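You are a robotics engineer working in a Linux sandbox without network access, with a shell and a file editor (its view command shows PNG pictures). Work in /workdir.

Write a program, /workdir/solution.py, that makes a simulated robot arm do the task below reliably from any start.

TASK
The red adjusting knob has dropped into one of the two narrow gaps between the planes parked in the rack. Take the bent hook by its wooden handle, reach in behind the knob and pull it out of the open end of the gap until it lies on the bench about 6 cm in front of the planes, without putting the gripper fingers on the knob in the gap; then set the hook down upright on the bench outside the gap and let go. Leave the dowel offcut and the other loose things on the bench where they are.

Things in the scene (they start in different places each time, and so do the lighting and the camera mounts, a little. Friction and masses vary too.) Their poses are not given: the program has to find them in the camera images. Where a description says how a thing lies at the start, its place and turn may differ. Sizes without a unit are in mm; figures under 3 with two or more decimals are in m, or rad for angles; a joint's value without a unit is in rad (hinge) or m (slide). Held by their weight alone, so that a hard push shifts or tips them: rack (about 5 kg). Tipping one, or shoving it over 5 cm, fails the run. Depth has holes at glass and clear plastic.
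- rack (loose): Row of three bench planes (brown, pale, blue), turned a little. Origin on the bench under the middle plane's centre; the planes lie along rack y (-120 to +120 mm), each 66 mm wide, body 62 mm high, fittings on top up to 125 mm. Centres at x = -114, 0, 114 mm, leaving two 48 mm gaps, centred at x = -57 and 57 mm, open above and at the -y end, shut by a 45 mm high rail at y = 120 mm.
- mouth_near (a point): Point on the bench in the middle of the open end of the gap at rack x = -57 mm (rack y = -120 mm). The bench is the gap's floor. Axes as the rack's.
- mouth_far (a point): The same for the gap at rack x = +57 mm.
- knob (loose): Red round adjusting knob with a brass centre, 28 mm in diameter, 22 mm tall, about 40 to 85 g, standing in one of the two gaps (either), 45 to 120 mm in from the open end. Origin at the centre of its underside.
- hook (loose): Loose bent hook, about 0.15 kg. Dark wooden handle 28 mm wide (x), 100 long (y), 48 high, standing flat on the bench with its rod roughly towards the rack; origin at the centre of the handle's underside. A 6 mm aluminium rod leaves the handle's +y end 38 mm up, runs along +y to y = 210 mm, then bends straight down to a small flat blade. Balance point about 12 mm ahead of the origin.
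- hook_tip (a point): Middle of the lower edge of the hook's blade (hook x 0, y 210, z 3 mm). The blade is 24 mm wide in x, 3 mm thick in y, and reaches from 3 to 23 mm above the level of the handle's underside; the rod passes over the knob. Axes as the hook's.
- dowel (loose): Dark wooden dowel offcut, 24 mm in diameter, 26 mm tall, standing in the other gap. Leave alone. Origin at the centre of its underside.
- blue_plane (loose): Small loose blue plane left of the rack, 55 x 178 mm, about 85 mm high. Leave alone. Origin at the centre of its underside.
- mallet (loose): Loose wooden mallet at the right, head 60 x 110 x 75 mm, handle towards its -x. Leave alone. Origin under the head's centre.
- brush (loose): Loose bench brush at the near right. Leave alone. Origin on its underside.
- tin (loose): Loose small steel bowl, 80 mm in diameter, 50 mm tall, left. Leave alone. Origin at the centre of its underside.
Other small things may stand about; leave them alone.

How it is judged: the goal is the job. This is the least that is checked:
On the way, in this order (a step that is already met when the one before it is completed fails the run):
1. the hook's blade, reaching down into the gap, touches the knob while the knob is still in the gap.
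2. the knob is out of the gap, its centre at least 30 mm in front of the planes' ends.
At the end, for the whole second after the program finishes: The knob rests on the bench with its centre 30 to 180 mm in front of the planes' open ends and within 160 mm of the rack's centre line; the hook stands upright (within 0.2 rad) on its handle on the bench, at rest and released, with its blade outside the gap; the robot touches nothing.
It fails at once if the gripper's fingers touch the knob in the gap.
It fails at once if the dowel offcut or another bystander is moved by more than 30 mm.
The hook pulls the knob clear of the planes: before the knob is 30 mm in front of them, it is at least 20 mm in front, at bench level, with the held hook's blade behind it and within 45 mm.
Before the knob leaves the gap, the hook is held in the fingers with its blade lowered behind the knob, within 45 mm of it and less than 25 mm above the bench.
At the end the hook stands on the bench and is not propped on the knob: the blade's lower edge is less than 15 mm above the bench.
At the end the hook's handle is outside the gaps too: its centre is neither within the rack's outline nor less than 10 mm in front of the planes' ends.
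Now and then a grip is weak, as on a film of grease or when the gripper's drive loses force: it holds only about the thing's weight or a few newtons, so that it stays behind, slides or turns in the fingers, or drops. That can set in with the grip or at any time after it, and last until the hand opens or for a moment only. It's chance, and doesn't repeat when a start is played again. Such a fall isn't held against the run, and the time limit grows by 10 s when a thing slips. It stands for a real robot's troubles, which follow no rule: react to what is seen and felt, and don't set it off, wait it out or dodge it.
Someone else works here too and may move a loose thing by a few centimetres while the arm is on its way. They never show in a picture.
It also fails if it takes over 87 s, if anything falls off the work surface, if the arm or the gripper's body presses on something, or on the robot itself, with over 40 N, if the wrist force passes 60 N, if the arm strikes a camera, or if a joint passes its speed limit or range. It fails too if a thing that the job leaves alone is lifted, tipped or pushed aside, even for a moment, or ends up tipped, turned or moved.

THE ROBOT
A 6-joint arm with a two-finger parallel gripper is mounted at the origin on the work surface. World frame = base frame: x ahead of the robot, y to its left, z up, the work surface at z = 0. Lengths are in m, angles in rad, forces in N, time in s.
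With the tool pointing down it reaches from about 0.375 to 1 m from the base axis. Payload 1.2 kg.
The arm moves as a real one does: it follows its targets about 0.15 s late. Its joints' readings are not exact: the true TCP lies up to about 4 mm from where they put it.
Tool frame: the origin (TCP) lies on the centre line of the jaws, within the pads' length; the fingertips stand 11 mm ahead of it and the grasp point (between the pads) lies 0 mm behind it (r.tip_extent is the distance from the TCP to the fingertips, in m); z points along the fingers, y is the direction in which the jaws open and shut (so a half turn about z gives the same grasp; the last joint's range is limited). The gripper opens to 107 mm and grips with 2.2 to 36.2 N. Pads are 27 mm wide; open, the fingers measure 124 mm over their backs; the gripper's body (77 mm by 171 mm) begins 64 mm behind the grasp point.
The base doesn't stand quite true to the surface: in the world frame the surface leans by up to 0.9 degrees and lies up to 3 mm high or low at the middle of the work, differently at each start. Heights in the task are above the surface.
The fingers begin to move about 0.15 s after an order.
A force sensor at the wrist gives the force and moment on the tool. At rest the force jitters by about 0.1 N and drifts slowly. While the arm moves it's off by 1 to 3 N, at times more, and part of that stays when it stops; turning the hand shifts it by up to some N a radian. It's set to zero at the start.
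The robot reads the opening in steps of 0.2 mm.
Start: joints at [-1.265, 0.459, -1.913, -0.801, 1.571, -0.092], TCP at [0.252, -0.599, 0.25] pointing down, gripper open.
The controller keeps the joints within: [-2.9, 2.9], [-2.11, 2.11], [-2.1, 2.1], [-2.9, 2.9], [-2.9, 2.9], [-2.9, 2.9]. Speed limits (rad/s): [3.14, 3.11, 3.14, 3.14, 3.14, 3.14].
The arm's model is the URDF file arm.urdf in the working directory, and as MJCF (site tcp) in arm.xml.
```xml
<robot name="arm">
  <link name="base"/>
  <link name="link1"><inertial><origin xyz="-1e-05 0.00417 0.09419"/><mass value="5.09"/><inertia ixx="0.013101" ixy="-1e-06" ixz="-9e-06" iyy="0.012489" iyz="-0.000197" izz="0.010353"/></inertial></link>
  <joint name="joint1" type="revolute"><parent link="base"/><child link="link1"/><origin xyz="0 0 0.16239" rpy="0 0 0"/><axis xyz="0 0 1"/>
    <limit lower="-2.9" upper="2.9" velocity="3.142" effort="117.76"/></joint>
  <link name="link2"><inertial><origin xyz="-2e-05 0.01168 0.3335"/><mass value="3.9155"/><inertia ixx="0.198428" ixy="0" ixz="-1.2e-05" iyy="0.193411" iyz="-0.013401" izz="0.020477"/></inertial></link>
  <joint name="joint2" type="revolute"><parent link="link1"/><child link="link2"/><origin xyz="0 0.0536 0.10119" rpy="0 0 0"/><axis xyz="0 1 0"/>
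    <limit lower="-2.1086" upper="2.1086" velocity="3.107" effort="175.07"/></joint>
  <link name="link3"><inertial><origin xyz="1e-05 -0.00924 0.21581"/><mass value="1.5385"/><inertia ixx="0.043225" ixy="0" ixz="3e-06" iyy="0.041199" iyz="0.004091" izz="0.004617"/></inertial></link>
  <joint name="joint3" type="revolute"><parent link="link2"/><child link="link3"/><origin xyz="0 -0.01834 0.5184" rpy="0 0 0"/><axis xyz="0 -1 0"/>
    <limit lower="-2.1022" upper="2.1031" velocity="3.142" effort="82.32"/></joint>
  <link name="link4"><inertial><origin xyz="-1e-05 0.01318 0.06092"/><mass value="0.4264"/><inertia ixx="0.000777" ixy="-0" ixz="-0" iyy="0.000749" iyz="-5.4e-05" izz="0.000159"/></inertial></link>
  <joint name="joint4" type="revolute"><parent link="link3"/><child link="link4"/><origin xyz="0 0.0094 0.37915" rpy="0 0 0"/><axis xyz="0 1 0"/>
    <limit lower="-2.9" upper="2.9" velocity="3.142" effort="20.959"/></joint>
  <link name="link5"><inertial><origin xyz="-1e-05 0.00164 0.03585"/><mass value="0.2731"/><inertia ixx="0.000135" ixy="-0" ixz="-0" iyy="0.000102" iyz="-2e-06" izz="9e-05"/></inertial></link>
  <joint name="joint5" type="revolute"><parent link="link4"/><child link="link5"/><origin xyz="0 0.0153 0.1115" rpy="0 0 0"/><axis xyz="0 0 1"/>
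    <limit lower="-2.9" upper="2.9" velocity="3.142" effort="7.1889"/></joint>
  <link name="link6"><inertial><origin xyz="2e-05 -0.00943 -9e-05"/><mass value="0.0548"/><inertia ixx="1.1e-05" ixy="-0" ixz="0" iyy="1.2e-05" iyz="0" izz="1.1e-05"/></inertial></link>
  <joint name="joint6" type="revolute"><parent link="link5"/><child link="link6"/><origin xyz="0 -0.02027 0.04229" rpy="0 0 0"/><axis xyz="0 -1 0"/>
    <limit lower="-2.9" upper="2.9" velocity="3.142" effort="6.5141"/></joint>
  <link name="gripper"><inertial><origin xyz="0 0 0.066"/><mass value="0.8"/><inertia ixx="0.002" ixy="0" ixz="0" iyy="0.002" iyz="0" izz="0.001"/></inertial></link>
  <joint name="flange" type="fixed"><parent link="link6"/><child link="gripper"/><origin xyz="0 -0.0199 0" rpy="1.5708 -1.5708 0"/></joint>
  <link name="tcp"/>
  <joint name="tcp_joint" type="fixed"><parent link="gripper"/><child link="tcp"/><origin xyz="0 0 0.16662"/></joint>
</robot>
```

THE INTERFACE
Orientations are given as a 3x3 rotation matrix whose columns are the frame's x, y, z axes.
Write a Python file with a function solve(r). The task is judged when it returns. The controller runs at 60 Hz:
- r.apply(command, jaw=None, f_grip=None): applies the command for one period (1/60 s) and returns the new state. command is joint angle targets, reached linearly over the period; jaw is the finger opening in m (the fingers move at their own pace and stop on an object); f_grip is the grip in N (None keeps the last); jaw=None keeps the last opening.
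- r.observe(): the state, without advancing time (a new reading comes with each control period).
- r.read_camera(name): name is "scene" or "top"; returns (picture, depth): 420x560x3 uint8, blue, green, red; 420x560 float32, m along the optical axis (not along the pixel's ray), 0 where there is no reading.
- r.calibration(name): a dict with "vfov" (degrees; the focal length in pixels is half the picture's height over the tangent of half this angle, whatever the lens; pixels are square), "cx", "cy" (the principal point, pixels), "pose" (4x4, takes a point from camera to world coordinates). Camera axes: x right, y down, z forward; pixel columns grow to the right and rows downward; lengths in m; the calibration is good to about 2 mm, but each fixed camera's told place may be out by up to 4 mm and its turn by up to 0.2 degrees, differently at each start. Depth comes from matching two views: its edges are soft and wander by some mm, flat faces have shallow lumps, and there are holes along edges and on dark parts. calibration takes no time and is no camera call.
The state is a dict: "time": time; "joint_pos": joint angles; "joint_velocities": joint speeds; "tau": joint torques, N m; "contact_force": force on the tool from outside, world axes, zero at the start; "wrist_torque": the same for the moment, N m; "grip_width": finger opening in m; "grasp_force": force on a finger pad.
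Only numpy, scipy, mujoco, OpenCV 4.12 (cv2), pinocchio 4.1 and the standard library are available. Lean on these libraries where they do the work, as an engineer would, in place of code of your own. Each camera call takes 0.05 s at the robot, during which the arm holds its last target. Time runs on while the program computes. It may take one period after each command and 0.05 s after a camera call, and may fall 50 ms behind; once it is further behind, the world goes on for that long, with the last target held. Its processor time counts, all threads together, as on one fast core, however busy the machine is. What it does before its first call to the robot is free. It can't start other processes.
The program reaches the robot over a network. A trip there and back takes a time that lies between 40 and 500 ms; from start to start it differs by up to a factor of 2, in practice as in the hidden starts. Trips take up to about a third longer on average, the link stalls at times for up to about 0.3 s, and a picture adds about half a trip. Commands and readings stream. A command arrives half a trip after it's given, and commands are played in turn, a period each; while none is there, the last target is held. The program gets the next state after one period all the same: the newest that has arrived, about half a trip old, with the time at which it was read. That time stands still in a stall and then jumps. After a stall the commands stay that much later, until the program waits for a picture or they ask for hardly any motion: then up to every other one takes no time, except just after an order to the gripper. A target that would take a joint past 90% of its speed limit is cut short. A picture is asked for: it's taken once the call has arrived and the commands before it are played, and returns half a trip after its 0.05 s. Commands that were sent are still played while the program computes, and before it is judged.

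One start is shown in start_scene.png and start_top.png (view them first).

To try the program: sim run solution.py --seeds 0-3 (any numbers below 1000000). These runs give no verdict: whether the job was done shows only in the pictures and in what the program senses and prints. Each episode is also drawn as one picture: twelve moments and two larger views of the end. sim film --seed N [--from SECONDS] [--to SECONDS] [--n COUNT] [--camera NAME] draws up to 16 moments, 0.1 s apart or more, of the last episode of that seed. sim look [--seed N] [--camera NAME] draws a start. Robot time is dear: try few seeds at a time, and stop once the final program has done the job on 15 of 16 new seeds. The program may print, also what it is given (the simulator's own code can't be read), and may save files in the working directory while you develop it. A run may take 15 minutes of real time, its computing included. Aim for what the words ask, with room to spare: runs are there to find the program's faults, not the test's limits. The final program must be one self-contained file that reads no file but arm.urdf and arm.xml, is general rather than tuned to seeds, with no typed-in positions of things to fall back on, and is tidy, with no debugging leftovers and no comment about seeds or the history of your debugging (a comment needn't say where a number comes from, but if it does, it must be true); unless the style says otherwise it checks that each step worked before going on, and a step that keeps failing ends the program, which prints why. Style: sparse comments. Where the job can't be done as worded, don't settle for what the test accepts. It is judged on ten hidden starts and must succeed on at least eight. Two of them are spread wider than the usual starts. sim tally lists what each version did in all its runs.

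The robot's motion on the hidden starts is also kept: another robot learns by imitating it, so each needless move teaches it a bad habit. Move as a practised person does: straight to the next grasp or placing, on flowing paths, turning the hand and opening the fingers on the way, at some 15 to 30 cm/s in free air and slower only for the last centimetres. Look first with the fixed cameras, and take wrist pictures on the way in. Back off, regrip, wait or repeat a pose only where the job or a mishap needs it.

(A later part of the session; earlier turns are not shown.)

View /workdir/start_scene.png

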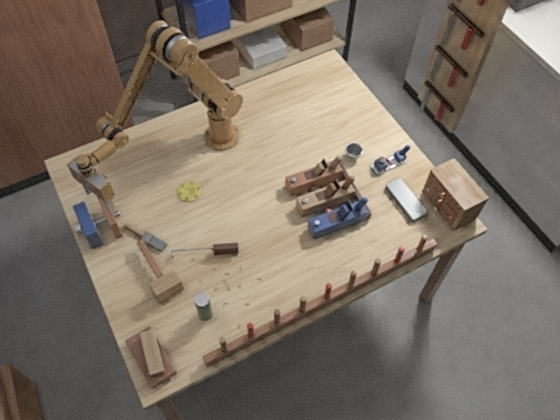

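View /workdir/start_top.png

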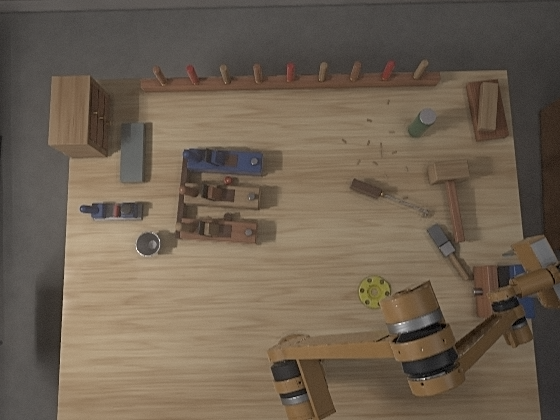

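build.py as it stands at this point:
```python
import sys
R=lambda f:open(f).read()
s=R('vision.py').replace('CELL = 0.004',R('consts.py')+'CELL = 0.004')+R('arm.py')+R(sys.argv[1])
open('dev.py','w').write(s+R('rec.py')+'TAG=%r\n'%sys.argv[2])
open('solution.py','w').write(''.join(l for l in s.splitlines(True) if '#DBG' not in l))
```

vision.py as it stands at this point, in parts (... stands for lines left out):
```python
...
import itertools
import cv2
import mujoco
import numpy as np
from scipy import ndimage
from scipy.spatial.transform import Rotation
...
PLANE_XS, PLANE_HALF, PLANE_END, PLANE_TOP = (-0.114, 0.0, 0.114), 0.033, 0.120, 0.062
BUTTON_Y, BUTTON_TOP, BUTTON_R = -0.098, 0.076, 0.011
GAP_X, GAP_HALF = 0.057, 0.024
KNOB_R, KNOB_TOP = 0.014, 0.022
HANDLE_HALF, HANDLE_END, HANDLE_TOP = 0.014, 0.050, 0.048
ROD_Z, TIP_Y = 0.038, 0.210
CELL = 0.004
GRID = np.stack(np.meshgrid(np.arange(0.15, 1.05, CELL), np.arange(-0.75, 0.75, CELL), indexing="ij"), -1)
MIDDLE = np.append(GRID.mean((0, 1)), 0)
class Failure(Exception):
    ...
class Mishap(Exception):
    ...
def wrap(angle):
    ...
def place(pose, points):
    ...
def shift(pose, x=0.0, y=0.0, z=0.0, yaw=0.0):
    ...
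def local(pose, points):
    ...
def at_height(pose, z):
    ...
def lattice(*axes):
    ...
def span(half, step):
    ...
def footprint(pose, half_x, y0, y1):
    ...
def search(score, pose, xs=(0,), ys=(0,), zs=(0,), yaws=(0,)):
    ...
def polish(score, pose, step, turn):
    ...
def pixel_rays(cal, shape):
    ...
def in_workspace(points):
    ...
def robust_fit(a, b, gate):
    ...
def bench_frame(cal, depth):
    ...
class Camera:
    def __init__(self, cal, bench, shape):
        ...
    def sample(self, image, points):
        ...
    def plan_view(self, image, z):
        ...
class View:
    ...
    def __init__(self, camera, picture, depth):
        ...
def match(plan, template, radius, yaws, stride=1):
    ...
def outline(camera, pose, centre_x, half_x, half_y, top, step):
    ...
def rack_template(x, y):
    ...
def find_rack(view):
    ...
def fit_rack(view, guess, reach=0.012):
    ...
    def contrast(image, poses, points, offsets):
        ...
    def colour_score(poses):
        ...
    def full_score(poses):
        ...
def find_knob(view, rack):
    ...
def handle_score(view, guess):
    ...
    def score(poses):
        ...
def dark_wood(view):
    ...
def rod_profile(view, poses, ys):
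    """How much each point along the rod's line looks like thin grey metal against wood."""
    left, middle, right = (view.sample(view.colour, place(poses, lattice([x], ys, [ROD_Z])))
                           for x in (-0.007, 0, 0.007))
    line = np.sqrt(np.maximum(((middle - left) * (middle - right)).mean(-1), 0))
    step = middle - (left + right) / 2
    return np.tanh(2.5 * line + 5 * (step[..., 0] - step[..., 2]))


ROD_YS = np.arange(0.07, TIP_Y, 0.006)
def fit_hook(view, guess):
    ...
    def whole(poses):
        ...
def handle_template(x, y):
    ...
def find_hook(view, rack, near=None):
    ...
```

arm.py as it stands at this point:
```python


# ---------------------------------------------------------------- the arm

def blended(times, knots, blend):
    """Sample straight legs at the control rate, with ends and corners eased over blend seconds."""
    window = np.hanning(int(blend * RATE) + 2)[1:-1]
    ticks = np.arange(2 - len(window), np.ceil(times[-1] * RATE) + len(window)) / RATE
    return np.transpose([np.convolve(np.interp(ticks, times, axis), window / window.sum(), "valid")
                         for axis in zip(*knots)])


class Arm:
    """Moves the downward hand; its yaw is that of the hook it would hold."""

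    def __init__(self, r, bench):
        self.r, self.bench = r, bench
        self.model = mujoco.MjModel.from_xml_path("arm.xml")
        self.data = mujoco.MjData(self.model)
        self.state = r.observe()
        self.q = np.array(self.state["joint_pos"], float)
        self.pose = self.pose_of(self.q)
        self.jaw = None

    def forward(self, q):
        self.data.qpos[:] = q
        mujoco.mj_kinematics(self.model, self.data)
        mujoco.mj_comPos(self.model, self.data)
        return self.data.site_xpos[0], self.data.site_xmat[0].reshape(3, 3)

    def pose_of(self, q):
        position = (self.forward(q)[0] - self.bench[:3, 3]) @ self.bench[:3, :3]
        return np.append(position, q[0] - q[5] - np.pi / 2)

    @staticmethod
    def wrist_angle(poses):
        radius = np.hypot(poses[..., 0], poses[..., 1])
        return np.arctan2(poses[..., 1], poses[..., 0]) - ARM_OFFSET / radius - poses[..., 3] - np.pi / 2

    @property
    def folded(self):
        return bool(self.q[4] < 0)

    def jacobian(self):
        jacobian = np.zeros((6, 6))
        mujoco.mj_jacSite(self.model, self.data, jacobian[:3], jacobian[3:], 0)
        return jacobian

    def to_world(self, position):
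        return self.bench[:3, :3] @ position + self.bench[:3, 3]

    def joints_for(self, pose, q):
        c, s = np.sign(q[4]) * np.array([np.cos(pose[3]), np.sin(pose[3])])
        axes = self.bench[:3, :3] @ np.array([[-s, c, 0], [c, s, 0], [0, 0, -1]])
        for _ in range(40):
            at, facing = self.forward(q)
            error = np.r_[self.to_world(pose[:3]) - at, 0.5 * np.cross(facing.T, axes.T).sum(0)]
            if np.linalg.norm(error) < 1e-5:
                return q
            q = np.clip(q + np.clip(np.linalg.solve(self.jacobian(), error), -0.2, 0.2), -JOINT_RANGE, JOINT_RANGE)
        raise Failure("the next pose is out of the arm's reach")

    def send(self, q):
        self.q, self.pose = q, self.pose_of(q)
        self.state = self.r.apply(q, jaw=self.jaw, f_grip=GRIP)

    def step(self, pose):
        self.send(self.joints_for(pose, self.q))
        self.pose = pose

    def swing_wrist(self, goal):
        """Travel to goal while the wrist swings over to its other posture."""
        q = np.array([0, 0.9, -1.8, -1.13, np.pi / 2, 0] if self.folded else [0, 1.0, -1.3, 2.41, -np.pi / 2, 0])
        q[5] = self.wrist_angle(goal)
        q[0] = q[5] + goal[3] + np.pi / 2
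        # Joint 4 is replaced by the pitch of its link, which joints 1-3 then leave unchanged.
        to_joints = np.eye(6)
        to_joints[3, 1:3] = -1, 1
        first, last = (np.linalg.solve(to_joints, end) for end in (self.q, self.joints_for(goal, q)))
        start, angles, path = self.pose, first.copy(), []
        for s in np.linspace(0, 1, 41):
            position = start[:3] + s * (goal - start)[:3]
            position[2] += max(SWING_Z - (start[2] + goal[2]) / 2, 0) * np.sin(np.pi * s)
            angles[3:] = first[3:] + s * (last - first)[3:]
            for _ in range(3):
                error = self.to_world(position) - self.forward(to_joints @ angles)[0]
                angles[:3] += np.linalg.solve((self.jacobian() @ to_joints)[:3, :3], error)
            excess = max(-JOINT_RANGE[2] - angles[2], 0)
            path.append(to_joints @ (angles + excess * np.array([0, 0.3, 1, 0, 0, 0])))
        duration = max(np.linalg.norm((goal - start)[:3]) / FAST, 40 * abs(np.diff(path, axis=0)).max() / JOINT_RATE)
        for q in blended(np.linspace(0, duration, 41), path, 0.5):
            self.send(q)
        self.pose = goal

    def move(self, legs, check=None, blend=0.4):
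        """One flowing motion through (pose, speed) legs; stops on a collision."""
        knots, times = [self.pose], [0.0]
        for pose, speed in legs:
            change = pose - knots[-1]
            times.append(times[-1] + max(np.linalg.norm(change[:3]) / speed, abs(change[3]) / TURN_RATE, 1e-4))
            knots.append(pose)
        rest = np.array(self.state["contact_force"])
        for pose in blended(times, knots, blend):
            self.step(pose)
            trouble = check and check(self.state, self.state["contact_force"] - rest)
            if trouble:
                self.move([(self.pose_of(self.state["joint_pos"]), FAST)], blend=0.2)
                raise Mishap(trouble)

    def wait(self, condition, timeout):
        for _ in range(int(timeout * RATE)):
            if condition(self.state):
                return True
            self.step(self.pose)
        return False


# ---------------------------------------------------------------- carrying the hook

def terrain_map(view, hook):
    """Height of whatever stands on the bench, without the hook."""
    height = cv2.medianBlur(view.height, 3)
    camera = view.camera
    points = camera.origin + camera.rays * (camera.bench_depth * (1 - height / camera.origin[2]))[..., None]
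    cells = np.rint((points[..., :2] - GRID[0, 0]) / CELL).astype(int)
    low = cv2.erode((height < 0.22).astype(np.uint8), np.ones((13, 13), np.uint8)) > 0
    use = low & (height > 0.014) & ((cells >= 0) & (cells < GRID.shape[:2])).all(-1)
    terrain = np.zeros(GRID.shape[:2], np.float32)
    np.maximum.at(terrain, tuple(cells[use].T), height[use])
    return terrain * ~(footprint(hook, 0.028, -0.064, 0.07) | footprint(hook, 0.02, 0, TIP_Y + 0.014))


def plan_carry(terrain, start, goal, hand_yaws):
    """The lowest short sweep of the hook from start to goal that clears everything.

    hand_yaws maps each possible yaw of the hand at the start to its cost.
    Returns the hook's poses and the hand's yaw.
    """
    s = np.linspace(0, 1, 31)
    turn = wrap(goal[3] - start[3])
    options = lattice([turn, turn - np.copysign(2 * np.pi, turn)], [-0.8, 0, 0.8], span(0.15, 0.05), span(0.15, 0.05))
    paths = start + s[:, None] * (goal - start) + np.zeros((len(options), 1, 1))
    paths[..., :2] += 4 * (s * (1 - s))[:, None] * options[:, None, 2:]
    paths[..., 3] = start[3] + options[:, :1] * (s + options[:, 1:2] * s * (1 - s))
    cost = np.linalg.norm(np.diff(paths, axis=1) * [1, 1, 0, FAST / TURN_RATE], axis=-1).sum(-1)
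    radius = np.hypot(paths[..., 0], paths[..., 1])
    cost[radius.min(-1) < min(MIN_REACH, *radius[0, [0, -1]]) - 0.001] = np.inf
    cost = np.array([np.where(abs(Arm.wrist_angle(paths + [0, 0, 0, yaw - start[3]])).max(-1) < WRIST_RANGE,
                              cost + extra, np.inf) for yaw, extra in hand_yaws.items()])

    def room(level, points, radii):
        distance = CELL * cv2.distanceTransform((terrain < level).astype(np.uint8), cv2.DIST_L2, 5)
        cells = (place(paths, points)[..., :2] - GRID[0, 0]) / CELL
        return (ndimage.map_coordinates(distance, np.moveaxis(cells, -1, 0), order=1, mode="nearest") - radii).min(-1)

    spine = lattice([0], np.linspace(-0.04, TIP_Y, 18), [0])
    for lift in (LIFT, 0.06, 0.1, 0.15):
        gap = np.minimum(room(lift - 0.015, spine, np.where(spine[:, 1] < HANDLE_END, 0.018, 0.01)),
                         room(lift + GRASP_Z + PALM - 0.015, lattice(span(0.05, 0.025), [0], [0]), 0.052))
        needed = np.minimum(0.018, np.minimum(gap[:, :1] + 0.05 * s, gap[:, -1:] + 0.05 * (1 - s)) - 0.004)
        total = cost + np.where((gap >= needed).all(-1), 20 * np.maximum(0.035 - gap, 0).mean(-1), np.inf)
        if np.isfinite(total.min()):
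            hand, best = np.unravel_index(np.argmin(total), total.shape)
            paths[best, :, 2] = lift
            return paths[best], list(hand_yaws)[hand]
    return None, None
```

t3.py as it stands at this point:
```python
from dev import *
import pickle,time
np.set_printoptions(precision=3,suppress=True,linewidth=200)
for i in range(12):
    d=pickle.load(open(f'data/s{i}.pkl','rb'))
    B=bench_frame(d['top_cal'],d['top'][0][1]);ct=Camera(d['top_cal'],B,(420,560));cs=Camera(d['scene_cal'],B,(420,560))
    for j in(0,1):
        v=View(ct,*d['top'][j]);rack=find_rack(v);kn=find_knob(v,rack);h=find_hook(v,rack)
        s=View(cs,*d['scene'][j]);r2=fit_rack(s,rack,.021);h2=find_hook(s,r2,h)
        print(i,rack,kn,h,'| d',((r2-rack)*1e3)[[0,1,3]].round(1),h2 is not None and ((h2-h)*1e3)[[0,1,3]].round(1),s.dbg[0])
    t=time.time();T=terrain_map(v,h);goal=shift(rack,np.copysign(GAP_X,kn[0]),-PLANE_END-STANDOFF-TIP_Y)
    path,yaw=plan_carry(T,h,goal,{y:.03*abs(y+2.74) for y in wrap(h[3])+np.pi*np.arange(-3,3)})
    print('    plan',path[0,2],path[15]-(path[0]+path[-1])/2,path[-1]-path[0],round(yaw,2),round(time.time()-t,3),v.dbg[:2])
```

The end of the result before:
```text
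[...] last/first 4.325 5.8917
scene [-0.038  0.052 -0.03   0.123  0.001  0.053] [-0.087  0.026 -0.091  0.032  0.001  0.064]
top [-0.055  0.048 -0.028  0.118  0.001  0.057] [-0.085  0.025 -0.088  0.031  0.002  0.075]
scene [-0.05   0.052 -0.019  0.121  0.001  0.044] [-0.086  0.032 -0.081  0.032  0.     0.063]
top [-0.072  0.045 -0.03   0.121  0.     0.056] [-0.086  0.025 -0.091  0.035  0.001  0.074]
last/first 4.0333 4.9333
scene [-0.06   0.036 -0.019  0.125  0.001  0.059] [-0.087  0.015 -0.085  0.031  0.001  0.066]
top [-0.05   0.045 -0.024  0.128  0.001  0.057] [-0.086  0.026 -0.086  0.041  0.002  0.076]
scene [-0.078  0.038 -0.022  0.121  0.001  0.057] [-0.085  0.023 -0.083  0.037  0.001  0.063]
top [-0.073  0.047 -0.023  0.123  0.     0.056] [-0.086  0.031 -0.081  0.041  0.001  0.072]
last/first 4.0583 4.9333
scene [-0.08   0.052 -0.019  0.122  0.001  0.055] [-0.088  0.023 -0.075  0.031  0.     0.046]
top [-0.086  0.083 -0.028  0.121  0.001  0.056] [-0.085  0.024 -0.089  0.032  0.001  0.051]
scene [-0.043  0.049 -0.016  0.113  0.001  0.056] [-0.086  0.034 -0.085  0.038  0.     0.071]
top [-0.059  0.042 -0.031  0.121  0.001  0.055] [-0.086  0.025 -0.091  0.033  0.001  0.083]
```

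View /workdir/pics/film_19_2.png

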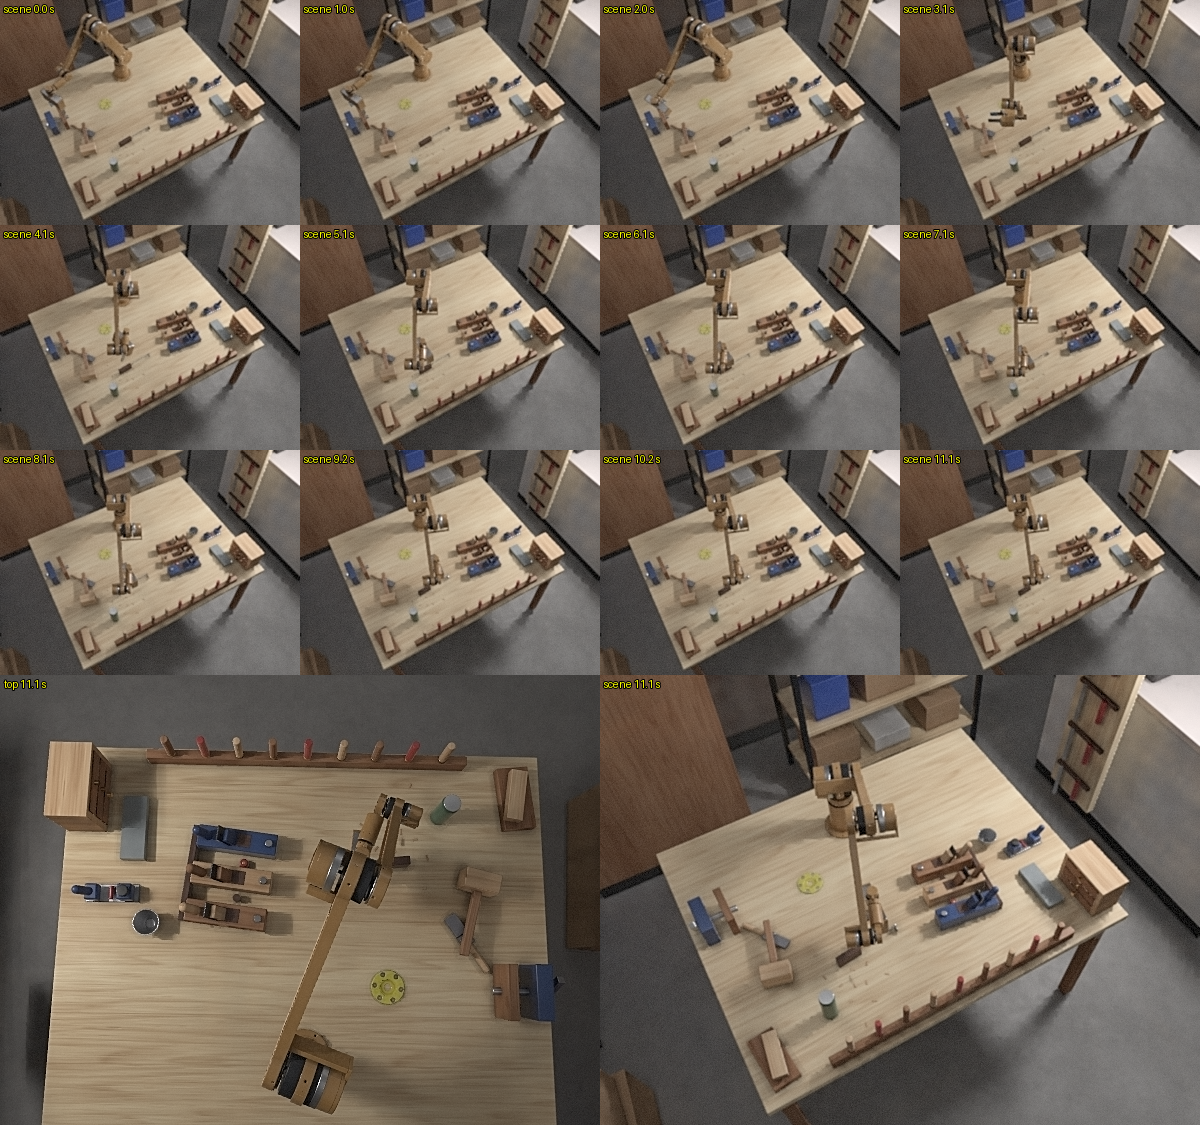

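```bash
cd /workdir; python3 - <<'E'
s=open('vision.py').read()
s=s.replace('''    left, middle, right = (view.sample(view.colour, place(poses, lattice([x], ys, [ROD_Z])))
                           for x in (-0.007, 0, 0.007))''','''    side = 2.3 * np.linalg.norm(view.camera.origin - poses[0][:3]) / view.camera.focal
    left, middle, right = (view.sample(view.colour, place(poses, lattice([x], ys, [ROD_Z])))
                           for x in (-side, 0, side))''')
s+='''

def rod_offset(view, pose):
    """Where the rod's end appears, across and along the hook, compared with where pose puts it."""
    across = span(0.03, 0.001)
    poses = np.array([shift(pose, x) for x in across])
    ys = np.arange(0.10, TIP_Y - 0.008, 0.003)
    clear = view.sample(view.clear, place(poses, lattice([0], ys, [ROD_Z])))
    score = (clear * rod_profile(view, poses, ys)).sum(-1) / np.maximum(clear.sum(-1), 14)
    best = np.argmax(ndimage.gaussian_filter1d(score, 1))
    view.rod = np.round([score[best], score[abs(across - across[best]) > 0.006].max(), clear[best].sum()], 2)  #DBG
    if score[best] < 0.1 or clear[best].sum() < 7:
        return None
    along = span(0.036, 0.001)
    profile = rod_profile(view, poses[best:best + 1], TIP_Y + along)[0]
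    level = min(score[best], 0.35)
    return np.array([across[best], along[np.argmax(np.cumsum(np.minimum(profile, level) - level / 2))]])
'''
open('vision.py','w').write(s)

s=open('arm.py').read()
a=s.index('    def swing_wrist');b=s.index('        # Joint 4 is')
s=s[:a]+'''    def posture(self, pose, folded):
        """Joints at pose. The wrist folds back for work near the base and points outward further off."""
        q = np.array([0, 1.0, -1.3, 2.41, -np.pi / 2, 0] if folded else [0, 0.9, -1.8, -1.13, np.pi / 2, 0])
        q[5] = self.wrist_angle(pose)
        q[0] = q[5] + pose[3] + np.pi / 2
        return self.joints_for(pose, q)

    def sight_margin(self, pose, folded, eye, points):
        """How far the arm, as a set of spheres, stays from the lines between eye and points."""
        pose = np.append(pose[:3], pose[3] + np.pi * np.round(self.wrist_angle(pose) / np.pi))
        tcp, facing = self.forward(self.posture(pose, folded))
        elbow, wrist, _, flange = self.data.xpos[3:7]
        left = self.data.xmat[1].reshape(3, 3)[:, 1]
        spheres = [(elbow + d * left, 0.07) for d in (0, 0.075)]
        spheres += [(wrist + d * left, 0.042) for d in (-0.06, -0.03, 0)]
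        spheres += [(p, 0.03) for p in np.linspace(elbow, wrist, 9) - 0.04 * left]
        spheres += [(p, 0.032) for p in np.linspace(wrist + 0.015 * left, flange, 5)]
        spheres += [(tcp + facing @ (0, y, -0.1), 0.055) for y in (-0.05, 0, 0.05)]
        spheres += [(tcp + facing @ (0, y, -0.015), 0.028) for y in (-0.045, 0.045)]
        centres, radii = (np.array(column) for column in zip(*spheres))
        centres = (centres - self.bench[:3, 3]) @ self.bench[:3, :3]
        lines = (points - eye) / np.linalg.norm(points - eye, axis=-1, keepdims=True)
        return (np.linalg.norm(np.cross(lines[:, None], centres - eye), axis=-1) - radii).min()

    def swing_wrist(self, goal):
        """Travel to goal while the wrist swings over to its other posture."""
'''+s[b:]
s=s.replace("self.joints_for(goal, q)))","self.posture(goal, not self.folded)))")
a=s.index('    def move');b=s.index('    def wait')
s=s[:a]+'''    def move(self, legs, check=None, blend=0.4, end_jaw=None):
        """One flowing motion through (pose, speed) legs, broken off if check reports trouble."""
        knots, times = [self.pose], [0.0]
        for pose, speed in legs:
            change = pose - knots[-1]
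            times.append(times[-1] + max(np.linalg.norm(change[:3]) / speed, abs(change[3]) / TURN_RATE, 1e-4))
            knots.append(pose)
        path = blended(times, knots, blend)
        drift = np.array(self.state["contact_force"])
        for tick, pose in enumerate(path):
            if end_jaw is not None and tick >= len(path) - 6:
                self.jaw = end_jaw
            self.step(pose)
            push = self.state["contact_force"] - drift
            drift += 0.05 * push
            trouble = check and check(self.state, np.linalg.norm(push))
            if trouble:
                if np.linalg.norm(push) > BUMP:
                    self.move([(self.pose_of(self.state["joint_pos"]), FAST)], blend=0.2)
                else:
                    velocity = pose - path[max(tick - 1, 0)]
                    for share in np.linspace(0.9, 0, 8):
                        self.step(self.pose + share * velocity)
                raise Mishap(trouble)

    def settle(self):
        self.wait(lambda state: abs(state["joint_pos"] - self.q).max() < 0.005, 1.0)

'''+s[b:]
s=s.replace("def plan_carry(terrain, start, goal, hand_yaws):","def plan_carry(terrain, start, goal, grasp_y, folded, hand_yaws):")
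s=s.replace('''    radius = np.hypot(paths[..., 0], paths[..., 1])
    cost[radius.min(-1) < min(MIN_REACH, *radius[0, [0, -1]]) - 0.001] = np.inf
''','''    cost[~in_reach(place(paths, [(0, grasp_y, 0)])[:, :, 0], folded, slack=0.002).all(-1)] = np.inf
''')
s=s.replace("lattice(span(0.05, 0.025), [0], [0])","lattice(span(0.05, 0.025), [grasp_y], [0])")
s=s.replace('''def blended(''','''def in_reach(poses, folded, slack=0.0):
    radius = np.hypot(poses[..., 0], poses[..., 1])
    return (radius > REACH[folded][0] - slack) & (radius < REACH[folded][1] + slack)


def blended(''')
open('arm.py','w').write(s)
E
cat > consts.py <<'E'
RATE = 60
JOINT_RANGE, JOINT_RATE, WRIST_RANGE = np.array([2.88, 2.09, 2.085, 2.88, 2.88, 2.88]), 2.0, 2.6
REACH = {True: (0.35, 0.705), False: (0.64, 0.97)}      # keyed by whether the wrist is folded back
ARM_OFFSET, PALM = 0.060, 0.064
FAST, CAREFUL, SLOW, TURN_RATE = 0.27, 0.15, 0.07, 1.5
GRIP, BUMP = 16.0, 11.0
JAW_OPEN, JAW_RELEASE, JAW_SHUT = 0.09, 0.056, 0.016
GRASP_Y, GRASP_Z, HOVER, SWING_Z = 0.008, 0.021, 0.11, 0.25
LIFT, SKIM = 0.031, 0.004       # the hook's height when passing over the knob, and when pulling
BEHIND, PULL_OUT = 0.034, 0.060

E
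cat > job.py <<'E'


# ---------------------------------------------------------------- the job

def bumped(state, push):
    return "the hand met something" if push > BUMP else None


def slipping(state, push=0.0):
    firm = state["grasp_force"] > 0.6 * GRIP and abs(state["grip_width"] - 2 * HANDLE_HALF) < 0.004
    return None if firm else "the grip on the handle is not firm"


def bumped_or_slipping(state, push):
    return bumped(state, push) or slipping(state)


class Job:
    """Things are kept as the top camera sees them; bias takes such a pose to the arm's own frame."""

    def __init__(self, r):
        self.r = r
        pictures = {name: r.read_camera(name) for name in ("top", "scene")}
        depth = pictures["top"][1]
        bench = bench_frame(r.calibration("top"), depth)
        self.cameras = {name: Camera(r.calibration(name), bench, depth.shape) for name in pictures}
        top, scene = (View(self.cameras[name], *pictures[name]) for name in ("top", "scene"))
        self.rack = find_rack(top)
        self.knob, self.hook = find_knob(top, self.rack), find_hook(top, self.rack)

        nose = [(0, BUTTON_Y, 0)]
        mismatch = (place(fit_rack(scene, self.rack, reach=0.021), nose) - place(self.rack, nose))[0]
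        scene.camera.origin -= mismatch
        self.bias = np.append(0.4 * mismatch, 0)
        if self.hook is None:
            self.hook = find_hook(scene, self.rack)
        if self.knob is None or self.hook is None:
            raise Failure("the %s is not in sight" % ("knob" if self.knob is None else "hook"))
        self.terrain = terrain_map(top, self.hook)
        self.arm = Arm(r, bench)
        self.grasp_y, self.hand_turn = GRASP_Y, 0.0
        print("rack", self.rack, "knob", self.knob, round(top.knob_score, 2), "hook", self.hook, "bias", self.bias)  #DBG

    def look(self, name):
        return View(self.cameras[name], *self.r.read_camera(name))

    def hand(self, hook):
        """The pose of the hand that holds the hook at this pose."""
        return shift(hook, y=self.grasp_y, z=GRASP_Z, yaw=self.hand_turn) + self.bias

    def held_hook(self):
        return shift(self.arm.pose - self.bias - [0, 0, 0, self.hand_turn], y=-self.grasp_y, z=-GRASP_Z)

    def blade(self, hook):
        return np.array(local(self.rack, shift(hook, y=TIP_Y)))

    def in_lane(self, blade_y, z=0.0):
        """The hook in line with the knob, with its blade at this rack y."""
        x, y = self.knob
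        if y + BEHIND > -PLANE_END - 0.01:
            middle = np.copysign(GAP_X, x)
            x = middle + np.clip(0.7 * (x - middle), -0.005, 0.005)
        return shift(self.rack, x, blade_y - TIP_Y, z)

    def lane_hand(self, blade_y, z):
        pose = self.hand(self.in_lane(blade_y, z))
        pose[3] = self.arm.pose[3] + wrap(pose[3] - self.arm.pose[3])
        return pose

    def lined_up(self):
        x, y = self.blade(self.hook)
        return (abs(x - self.knob[0]) < 0.03 and y > min(self.knob[1], -PLANE_END) - 0.03
                and abs(wrap(self.hook[3] - self.rack[3])) < 0.2)

    def behind_knob(self):
        x, y = self.blade(self.hook) - self.knob
        return self.lined_up() and abs(x) < 0.01 and y > 0.008

    def height_around(self, pose, half_x, half_y):
        return self.terrain[footprint(pose, half_x, -half_y, half_y)].max(initial=0)

    def plan(self):
        """Choose the grasp, the wrist's posture and the hook's way to the mouth of the gap."""
        arm = self.arm
        depth = self.knob[1] + PLANE_END + BEHIND
        self.grasp_y = min(GRASP_Y, TIP_Y - depth - 0.03)
        if self.grasp_y < -0.04:
            raise Failure("the knob lies deeper than the hook reaches")
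        grasp = [(0, self.grasp_y, 0)]
        lane = place([self.in_lane(y) for y in (self.knob[1] + BEHIND, -PLANE_END - 0.05)], grasp)
        postures = (arm.folded, not arm.folded)
        picking = [folded for folded in postures if in_reach(place(self.hook, grasp), folded).all()]
        pulling = [folded for folded in postures if in_reach(lane, folded).all()]
        if not picking or not pulling:
            raise Failure("the hook or the gap is out of the arm's reach")
        both = [folded for folded in picking if folded in pulling]
        self.folded, self.relay = (both or picking)[0], not both
        if self.relay:
            goal = self.in_lane(-PLANE_END - 0.05)
            goal[:2] *= (REACH[True][1] + REACH[False][0]) / 2 / np.hypot(*goal[:2])
        else:
            goal = self.sighting_pose()

        yaws = {yaw: 0.04 * abs(yaw - arm.pose[3]) for yaw in wrap(self.hook[3]) + np.pi * np.arange(-3, 3)}
        if self.lined_up() and not self.relay:
            goal[3] = self.hook[3] + wrap(goal[3] - self.hook[3])
            self.path = [at_height(self.hook, LIFT), at_height(goal, LIFT)]
            yaw = min((y for y in yaws if abs(arm.wrist_angle(np.append(self.hook[:3], y))) < WRIST_RANGE), key=yaws.get)
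        else:
            self.path, yaw = plan_carry(self.terrain, self.hook, goal, self.grasp_y, self.folded, yaws)
            if self.path is None:
                raise Failure("there is no free way to carry the hook to the gap")
        self.hand_turn = yaw - self.hook[3]

    def sighting_pose(self):
        """In front of the gap, as close as the top camera can see the blade past the elbow."""
        def shortfall(hook):
            rod = place(hook, lattice([0], [TIP_Y - 0.05, TIP_Y], [ROD_Z + LIFT]))
            hand = shift(hook, y=self.grasp_y, z=GRASP_Z + LIFT)
            return max(-self.arm.sight_margin(hand, self.folded, self.cameras["top"].origin, rod), 0)

        hooks = [self.in_lane(-PLANE_END - d) for d in np.arange(0.04, 0.15, 0.01)]
        free = [hook for hook in hooks[1:] if in_reach(shift(hook, y=self.grasp_y), self.folded)
                and self.height_around(hook, 0.04, 0.07) < 0.02]
        return min(hooks[:1] + free, key=shortfall)

    def viewpoint(self, origin):
        """The hand close to the handle, on the side of origin, without hiding it from the scene camera."""
        grasp = at_height(self.hand(self.hook), HOVER)
        handle = place(self.hook, lattice([0], span(0.05, 0.025), [ROD_Z]))
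        poses = grasp + lattice(span(0.1, 0.02), span(0.1, 0.02), [0], [0])
        offsets = np.linalg.norm(poses - grasp, axis=1)
        cost = offsets + 0.8 * np.linalg.norm((poses - origin)[:, :2], axis=1)
        usable = in_reach(poses, self.folded, slack=-0.012) & (offsets < 0.115)
        best = (-np.inf, None)
        for pose in poses[usable][np.argsort(cost[usable])]:
            margin = self.arm.sight_margin(pose, self.folded, self.cameras["scene"].origin, handle)
            if margin > best[0]:
                best = (margin, pose)
            if margin > 0.03:
                break
        pose = best[1]
        return at_height(pose, max(HOVER, self.height_around(pose, 0.08, 0.04) + 0.035,
                                   self.height_around(pose, 0.11, 0.07) - 0.03))

    def approach(self):
        self.plan()
        arm = self.arm
        jaws = [jaw for jaw in (JAW_OPEN, 0.07) if self.height_around(self.hand(self.hook), jaw / 2 + 0.022, 0.025) < 0.018]
        arm.jaw = max(jaws, default=JAW_RELEASE)
        goal = self.viewpoint(arm.pose)
        if self.folded != arm.folded:
            arm.swing_wrist(goal)
        elif np.linalg.norm((self.hook - arm.pose)[:2]) > 0.15:
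            arm.move([(at_height((arm.pose + goal) / 2, 0.7 * arm.pose[2] + 0.3 * goal[2]), FAST), (goal, FAST)], blend=0.5)
        else:
            return
        folded = self.folded
        self.find_hook_again(self.look("scene"))
        self.plan()
        if self.folded != folded:
            self.approach()

    def find_hook_again(self, scene):
        seen = find_hook(scene, self.rack, near=self.hook)
        print("relook", None if seen is None else seen - self.hook, getattr(scene, "dbg", None), "from", (self.arm.pose - self.hook)[:3])  #DBG
        if seen is None:
            seen = find_hook(scene, self.rack)
        if seen is None:
            self.stand_aside()
            seen = find_hook(self.look("top"), self.rack)
        if seen is None:
            raise Failure("the hook is not to be seen standing on the bench")
        if np.linalg.norm((seen - self.hook)[:2]) > 0.009 or abs(wrap(seen[3] - self.hook[3])) > 0.1:
            self.hook = seen

    def stand_aside(self):
        pose = self.arm.pose
        position = place((0, 0, 0, -0.45), [pose[:3]])[0]
        position[:2] *= min(1, 0.66 / np.hypot(*position[:2]))
        halfway = np.append(0.7 * pose[:3] + 0.3 * position, pose[3] - 0.135)
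        halfway[:2] *= np.hypot(*position[:2]) / np.hypot(*halfway[:2])
        self.arm.move([(at_height(halfway, 0.2), FAST), (at_height(np.append(position, pose[3] - 0.45), 0.2), FAST)])

    def pick_up(self):
        arm, grasp = self.arm, self.hand(self.hook)
        above = max(0.085, self.height_around(grasp, 0.09, 0.06) + 0.03)
        arm.move([(at_height(grasp, min(above, arm.pose[2])), FAST), (shift(grasp, z=0.015), CAREFUL), (grasp, SLOW)],
                 bumped, end_jaw=JAW_SHUT)
        if not arm.wait(lambda state: not slipping(state), 1.6):
            raise Mishap("the fingers did not get a firm hold of the handle")

    def carry(self):
        path = self.path
        legs = [(self.hand(path[0]), CAREFUL)] + [(self.hand(pose), FAST) for pose in path[1:]]
        self.arm.move(legs + [(self.hand(at_height(path[-1], LIFT)), CAREFUL)], bumped_or_slipping)

    def find_knob_again(self, top):
        rack = fit_rack(top, self.rack)
        if np.linalg.norm((rack - self.rack)[:2]) > 0.004 or abs(rack[3] - self.rack[3]) > 0.025:
            self.rack = find_rack(top)
        else:
            self.rack = (self.rack + rack) / 2
        knob = find_knob(top, self.rack)
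        if knob is not None:
            self.knob = knob

    def sight_blade(self):
        """Measure the held blade against the gap; the two cameras together also give its height."""
        top, scene = self.look("top"), self.look("scene")
        self.find_knob_again(top)
        hook = self.held_hook()
        rod = shift(hook, y=TIP_Y - 0.04, z=ROD_Z)
        offsets, slopes = [], []
        for view in (top, scene):
            offset = rod_offset(view, hook)
            print("sight", offset, view.rod)  #DBG
            if offset is not None:
                offsets.append(offset)
                slopes.append(-local(rod, view.camera.origin)[0] / (view.camera.origin[2] - rod[2]))
        if not offsets:
            raise Mishap("the blade is not where the hand should hold it")
        offsets = np.array(offsets)
        rise = (offsets[0, 0] - offsets[1, 0]) / (slopes[0] - slopes[1]) if len(slopes) == 2 else 0.0
        across, along = offsets[0, 0] - 0.5 * slopes[0] * rise, min(offsets[:, 1], key=abs)
        if np.ptp(offsets[:, 1]) < 0.01:
            along = offsets[:, 1].mean()
        print("  across %.4f along %.4f rise %.4f" % (across, along, rise), "knob", self.knob, "rack", self.rack, "blade", self.blade(hook), "lift", self.path[0][2], self.folded)  #DBG
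        if abs(rise) > 0.018 or abs(along) > 0.025 or abs(across) > 0.022:
            raise Mishap("the hook has shifted in the fingers")
        self.bias -= shift(hook, across) - hook
        self.grasp_y -= along
        return rise

    def reach_in(self):
        lift = LIFT + np.clip(-0.5 * self.sight_blade(), 0, 0.006)
        blade_y = min(self.knob[1] + BEHIND, TIP_Y - self.grasp_y - PLANE_END - 0.022)
        if blade_y < self.knob[1] + 0.024:
            raise Mishap("the knob needs a hold further back on the handle")
        mouth = min(-PLANE_END - 0.015, blade_y)
        try:
            self.arm.move([(self.lane_hand(mouth, lift), CAREFUL), (self.lane_hand(blade_y, lift), CAREFUL),
                           (self.lane_hand(blade_y, SKIM), SLOW)] + self.pull_legs(), bumped_or_slipping)
        except Mishap:
            self.clear_of_knob()
            raise

    def pull_legs(self):
        touch = KNOB_R + 0.0015
        end = -PLANE_END - PULL_OUT + touch
        return [(self.lane_hand(max(self.knob[1] + touch - 0.008, end), SKIM), SLOW),
                (self.lane_hand(min(self.knob[1], end + 0.015), SKIM), CAREFUL), (self.lane_hand(end, SKIM), SLOW)]

    def clear_of_knob(self):
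        """Draw a raised blade back so that it is not set down on top of the knob."""
        hook = self.held_hook()
        if hook[2] > KNOB_TOP and -0.03 < self.blade(hook)[1] - self.knob[1] < 0.024:
            self.arm.move([(self.lane_hand(self.knob[1] - 0.03, hook[2]), CAREFUL)])

    def attempt(self):
        self.approach()
        self.pick_up()
        if self.behind_knob() and not self.relay:
            self.arm.move([(shift(self.arm.pose, z=SKIM), SLOW)] + self.pull_legs(), bumped_or_slipping)
        else:
            self.carry()
            if not self.relay:
                self.reach_in()

    def put_down(self, ease_off):
        """Stand the hook on the bench, let go and step back to where the result can be seen."""
        arm = self.arm
        self.hook = at_height(shift(self.held_hook(), y=ease_off), 0)
        if arm.jaw == JAW_SHUT:
            if abs(arm.state["grip_width"] - 2 * HANDLE_HALF) < 0.003:
                arm.move([(self.hand(self.hook), SLOW)], end_jaw=JAW_RELEASE)
            arm.jaw = max(JAW_RELEASE, arm.state["grip_width"] + 0.02)
            if not arm.wait(lambda state: state["grip_width"] > arm.jaw - 0.016, 2.0):
                raise Failure("the fingers do not open")
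        clear = max(0.08, arm.pose[2], self.height_around(arm.pose, 0.07, 0.06) + 0.025)
        arm.move([(at_height(arm.pose, min(clear, HOVER)), FAST), (self.viewpoint(shift(self.hook, y=-0.1)), FAST)])

    def finished(self):
        scene = self.look("scene")
        self.find_hook_again(scene)
        knob = find_knob(scene, self.rack)
        print("final", knob, round(scene.knob_score, 2), "blade", self.blade(self.hook))  #DBG
        if knob is not None and knob[1] < -PLANE_END - 0.02:
            self.knob = knob
        else:
            self.find_knob_again(self.look("top"))
        return self.knob[1] < -PLANE_END - PULL_OUT + 0.018 and self.blade(self.hook)[1] < -PLANE_END - 0.008

    def run(self):
        for _ in range(ATTEMPTS):
            trouble = "the knob did not come far enough out"
            try:
                self.attempt()
                ease_off = 0.0 if self.relay else 0.009
            except Mishap as mishap:
                trouble, ease_off = str(mishap), 0.0
                print("Starting over:", trouble)
                print("  at", self.arm.state["time"], self.arm.state["grasp_force"], self.arm.state["grip_width"])  #DBG
                self.arm.settle()
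            self.put_down(ease_off)
            if self.finished():
                print("Done: the knob lies %.0f mm in front of the planes." % (-1000 * (self.knob[1] + PLANE_END)))
                return
            if self.arm.state["time"] > LAST_START:
                break
        raise Failure("out of tries; in the last one " + trouble)


def solve(r):
    try:
        Job(r).run()
    except Failure as failure:
        print("Stopped:", failure)
E
sed -i 's/^BEHIND, PULL_OUT = 0.034, 0.060/&\nATTEMPTS, LAST_START = 6, 72.0/' consts.py
python3 build.py job.py a
cat > t6.py <<'E'
from dev import *
import dev,pickle,glob,time
np.set_printoptions(precision=3,suppress=True,linewidth=200)
class F:
    def __init__(s,pics,cal,st):s.p=pics;s.cal=cal;s.s=dict(st);s.Q=[]
    def observe(s):return s.s
    def calibration(s,n):return s.cal[n]
    def read_camera(s,n):return s.p[n]
    def apply(s,q,jaw=None,f_grip=None):
        s.Q.append(q);s.s.update(joint_pos=q,grasp_force=16 if jaw<.028 else 0,grip_width=max(jaw or 0,.028));return s.s
def mk(i):
    d=pickle.load(open(f'data/s{i}.pkl','rb'));return F({n:d[n][0] for n in('top','scene')},{n:d[n+'_cal'] for n in('top','scene')},d['s'])
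dev.print=lambda *a:0
if __name__=='__main__':
  for i in range(12):
    f=mk(i)
    J=Job(f);t=time.time();J.plan();v=J.viewpoint(J.arm.pose);t=time.time()-t;V=[J.look(n) for n in('top','scene')]
    print(i,*[(rod_offset(x,J.hook),x.rod) for x in V],(v-J.hook)[:3],J.blade(J.path[-1]),round(t,2))
  for fn in sorted(glob.glob('data/p_*')):
    d=pickle.load(open(fn,'rb'));f=F({n:p for n,_,p in d['pics'][:2]},d['cal'],d['log'][0][2]);J=Job(f)
    for k in(4,5,6):
        n,_,p=d['pics'][k];v=View(J.cameras[n],*p);print(fn,n,rod_offset(v,d['note']['exp']),v.rod,n=='top' and (fit_rack(v,J.rack)-J.rack,find_knob(v,J.rack)-J.knob))
E
python3 t6.py | sed 's/array//g'
```

```text
0 (([0.   , 0.003]), ([ 0.99,  0.11, 34.  ], dtype=float32)) (([0.004, 0.002]), ([ 0.22,  0.2 , 34.  ], dtype=float32)) [-0.053 -0.019  0.11 ] [ 0.056 -0.16 ] 0.02
1 (([0.   , 0.003]), ([ 0.42,  0.32, 34.  ], dtype=float32)) (([-0.001,  0.001]), ([ 0.32,  0.22, 34.  ], dtype=float32)) [-0.052 -0.077  0.11 ] [ 0.056 -0.25 ] 0.02
2 (([ 0.009, -0.004]), ([ 0.5 ,  0.31, 34.  ], dtype=float32)) (([-0.009, -0.01 ]), ([ 0.32,  0.25, 34.  ], dtype=float32)) [-0.082 -0.05   0.11 ] [ 0.055 -0.16 ] 0.02
3 (([0.   , 0.009]), ([ 0.37,  0.2 , 34.  ], dtype=float32)) (([0.002, 0.001]), ([ 0.26,  0.16, 34.  ], dtype=float32)) [-0.044 -0.108  0.11 ] [ 0.059 -0.16 ] 0.02
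4 (([0.  , 0.01]), ([ 0.77,  0.39, 34.  ], dtype=float32)) (([ 0.   , -0.001]), ([ 0.6 ,  0.21, 34.  ], dtype=float32)) [-0.09  -0.076  0.11 ] [ 0.059 -0.2  ] 0.03
5 (([-0.001,  0.004]), ([ 0.42,  0.14, 34.  ], dtype=float32)) (([0.001, 0.003]), ([ 0.25,  0.1 , 34.  ], dtype=float32)) [-0.068 -0.043  0.11 ] [-0.06 -0.16] 0.02
6 (([0.   , 0.002]), ([ 0.86,  0.22, 34.  ], dtype=float32)) (([0.001, 0.004]), ([ 0.9 ,  0.12, 34.  ], dtype=float32)) [-0.066 -0.082  0.11 ] [-0.052 -0.16 ] 0.03
7 (([0.   , 0.002]), ([ 0.46,  0.27, 34.  ], dtype=float32)) (([0.003, 0.006]), ([ 0.3 ,  0.21, 34.  ], dtype=float32)) [-0.036 -0.085  0.11 ] [ 0.058 -0.2  ] 0.03
8 (([0.   , 0.001]), ([ 0.66,  0.23, 34.  ], dtype=float32)) (([ 0.009, -0.032]), ([ 0.2 ,  0.18, 34.  ], dtype=float32)) [-0.054 -0.09   0.11 ] [-0.055 -0.16 ] 0.03
9 (([0.   , 0.007]), ([ 0.56,  0.31, 34.  ], dtype=float32)) (([-0.001,  0.011]), ([ 0.41,  0.16, 34.  ], dtype=float32)) [-0.075 -0.081  0.11 ] [-0.056 -0.16 ] 0.03
10 (([ 0.   , -0.001]), ([ 0.32,  0.21, 34.  ], dtype=float32)) (([-0.001,  0.003]), ([ 0.25,  0.11, 34.  ], dtype=float32)) [-0.06  -0.051  0.11 ] [ 0.055 -0.17 ] 0.03
11 (([ 0.   , -0.009]), ([ 0.5 ,  0.26, 34.  ], dtype=float32)) (([ 0.  , -0.01]), ([ 0.53,  0.12, 34.  ], dtype=float32)) [-0.035 -0.087  0.11 ] [-0.06 -0.16] 0.03
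data/p_255230.pkl scene None [ 0.09  0.07 34.  ] False
data/p_255230.pkl top [-0.01  -0.009] [ 0.28  0.14 17.59] (([0., 0., 0., 0.]), ([0., 0.]))
data/p_255230.pkl scene None [ 0.08  0.07 34.  ] False
data/p_264969.pkl scene [-0.011  0.006] [ 0.41  0.16 34.  ] False
data/p_264969.pkl top [-0.004  0.03 ] [ 0.79  0.17 17.37] (([-0., -0.,  0.,  0.]), ([0.   , 0.002]))
data/p_264969.pkl scene [-0.006  0.01 ] [ 0.43  0.21 34.  ] False
data/p_288368.pkl scene [ 0.01  -0.014] [ 0.4  0.1 34. ] False
data/p_288368.pkl top [ 0.003 -0.014] [ 0.36  0.19 20.53] (([0., 0., 0., 0.]), ([0., 0.]))
data/p_288368.pkl scene [ 0.003 -0.009] [ 0.54  0.16 34.  ] False
data/p_302609.pkl scene [-0.008  0.004] [ 0.45  0.19 34.  ] False
data/p_302609.pkl top [-0.003  0.001] [ 0.83  0.27 22.19] (([0., 0., 0., 0.]), ([0., 0.]))
data/p_302609.pkl scene [-0.003  0.031] [ 0.38  0.15 34.  ] False
```

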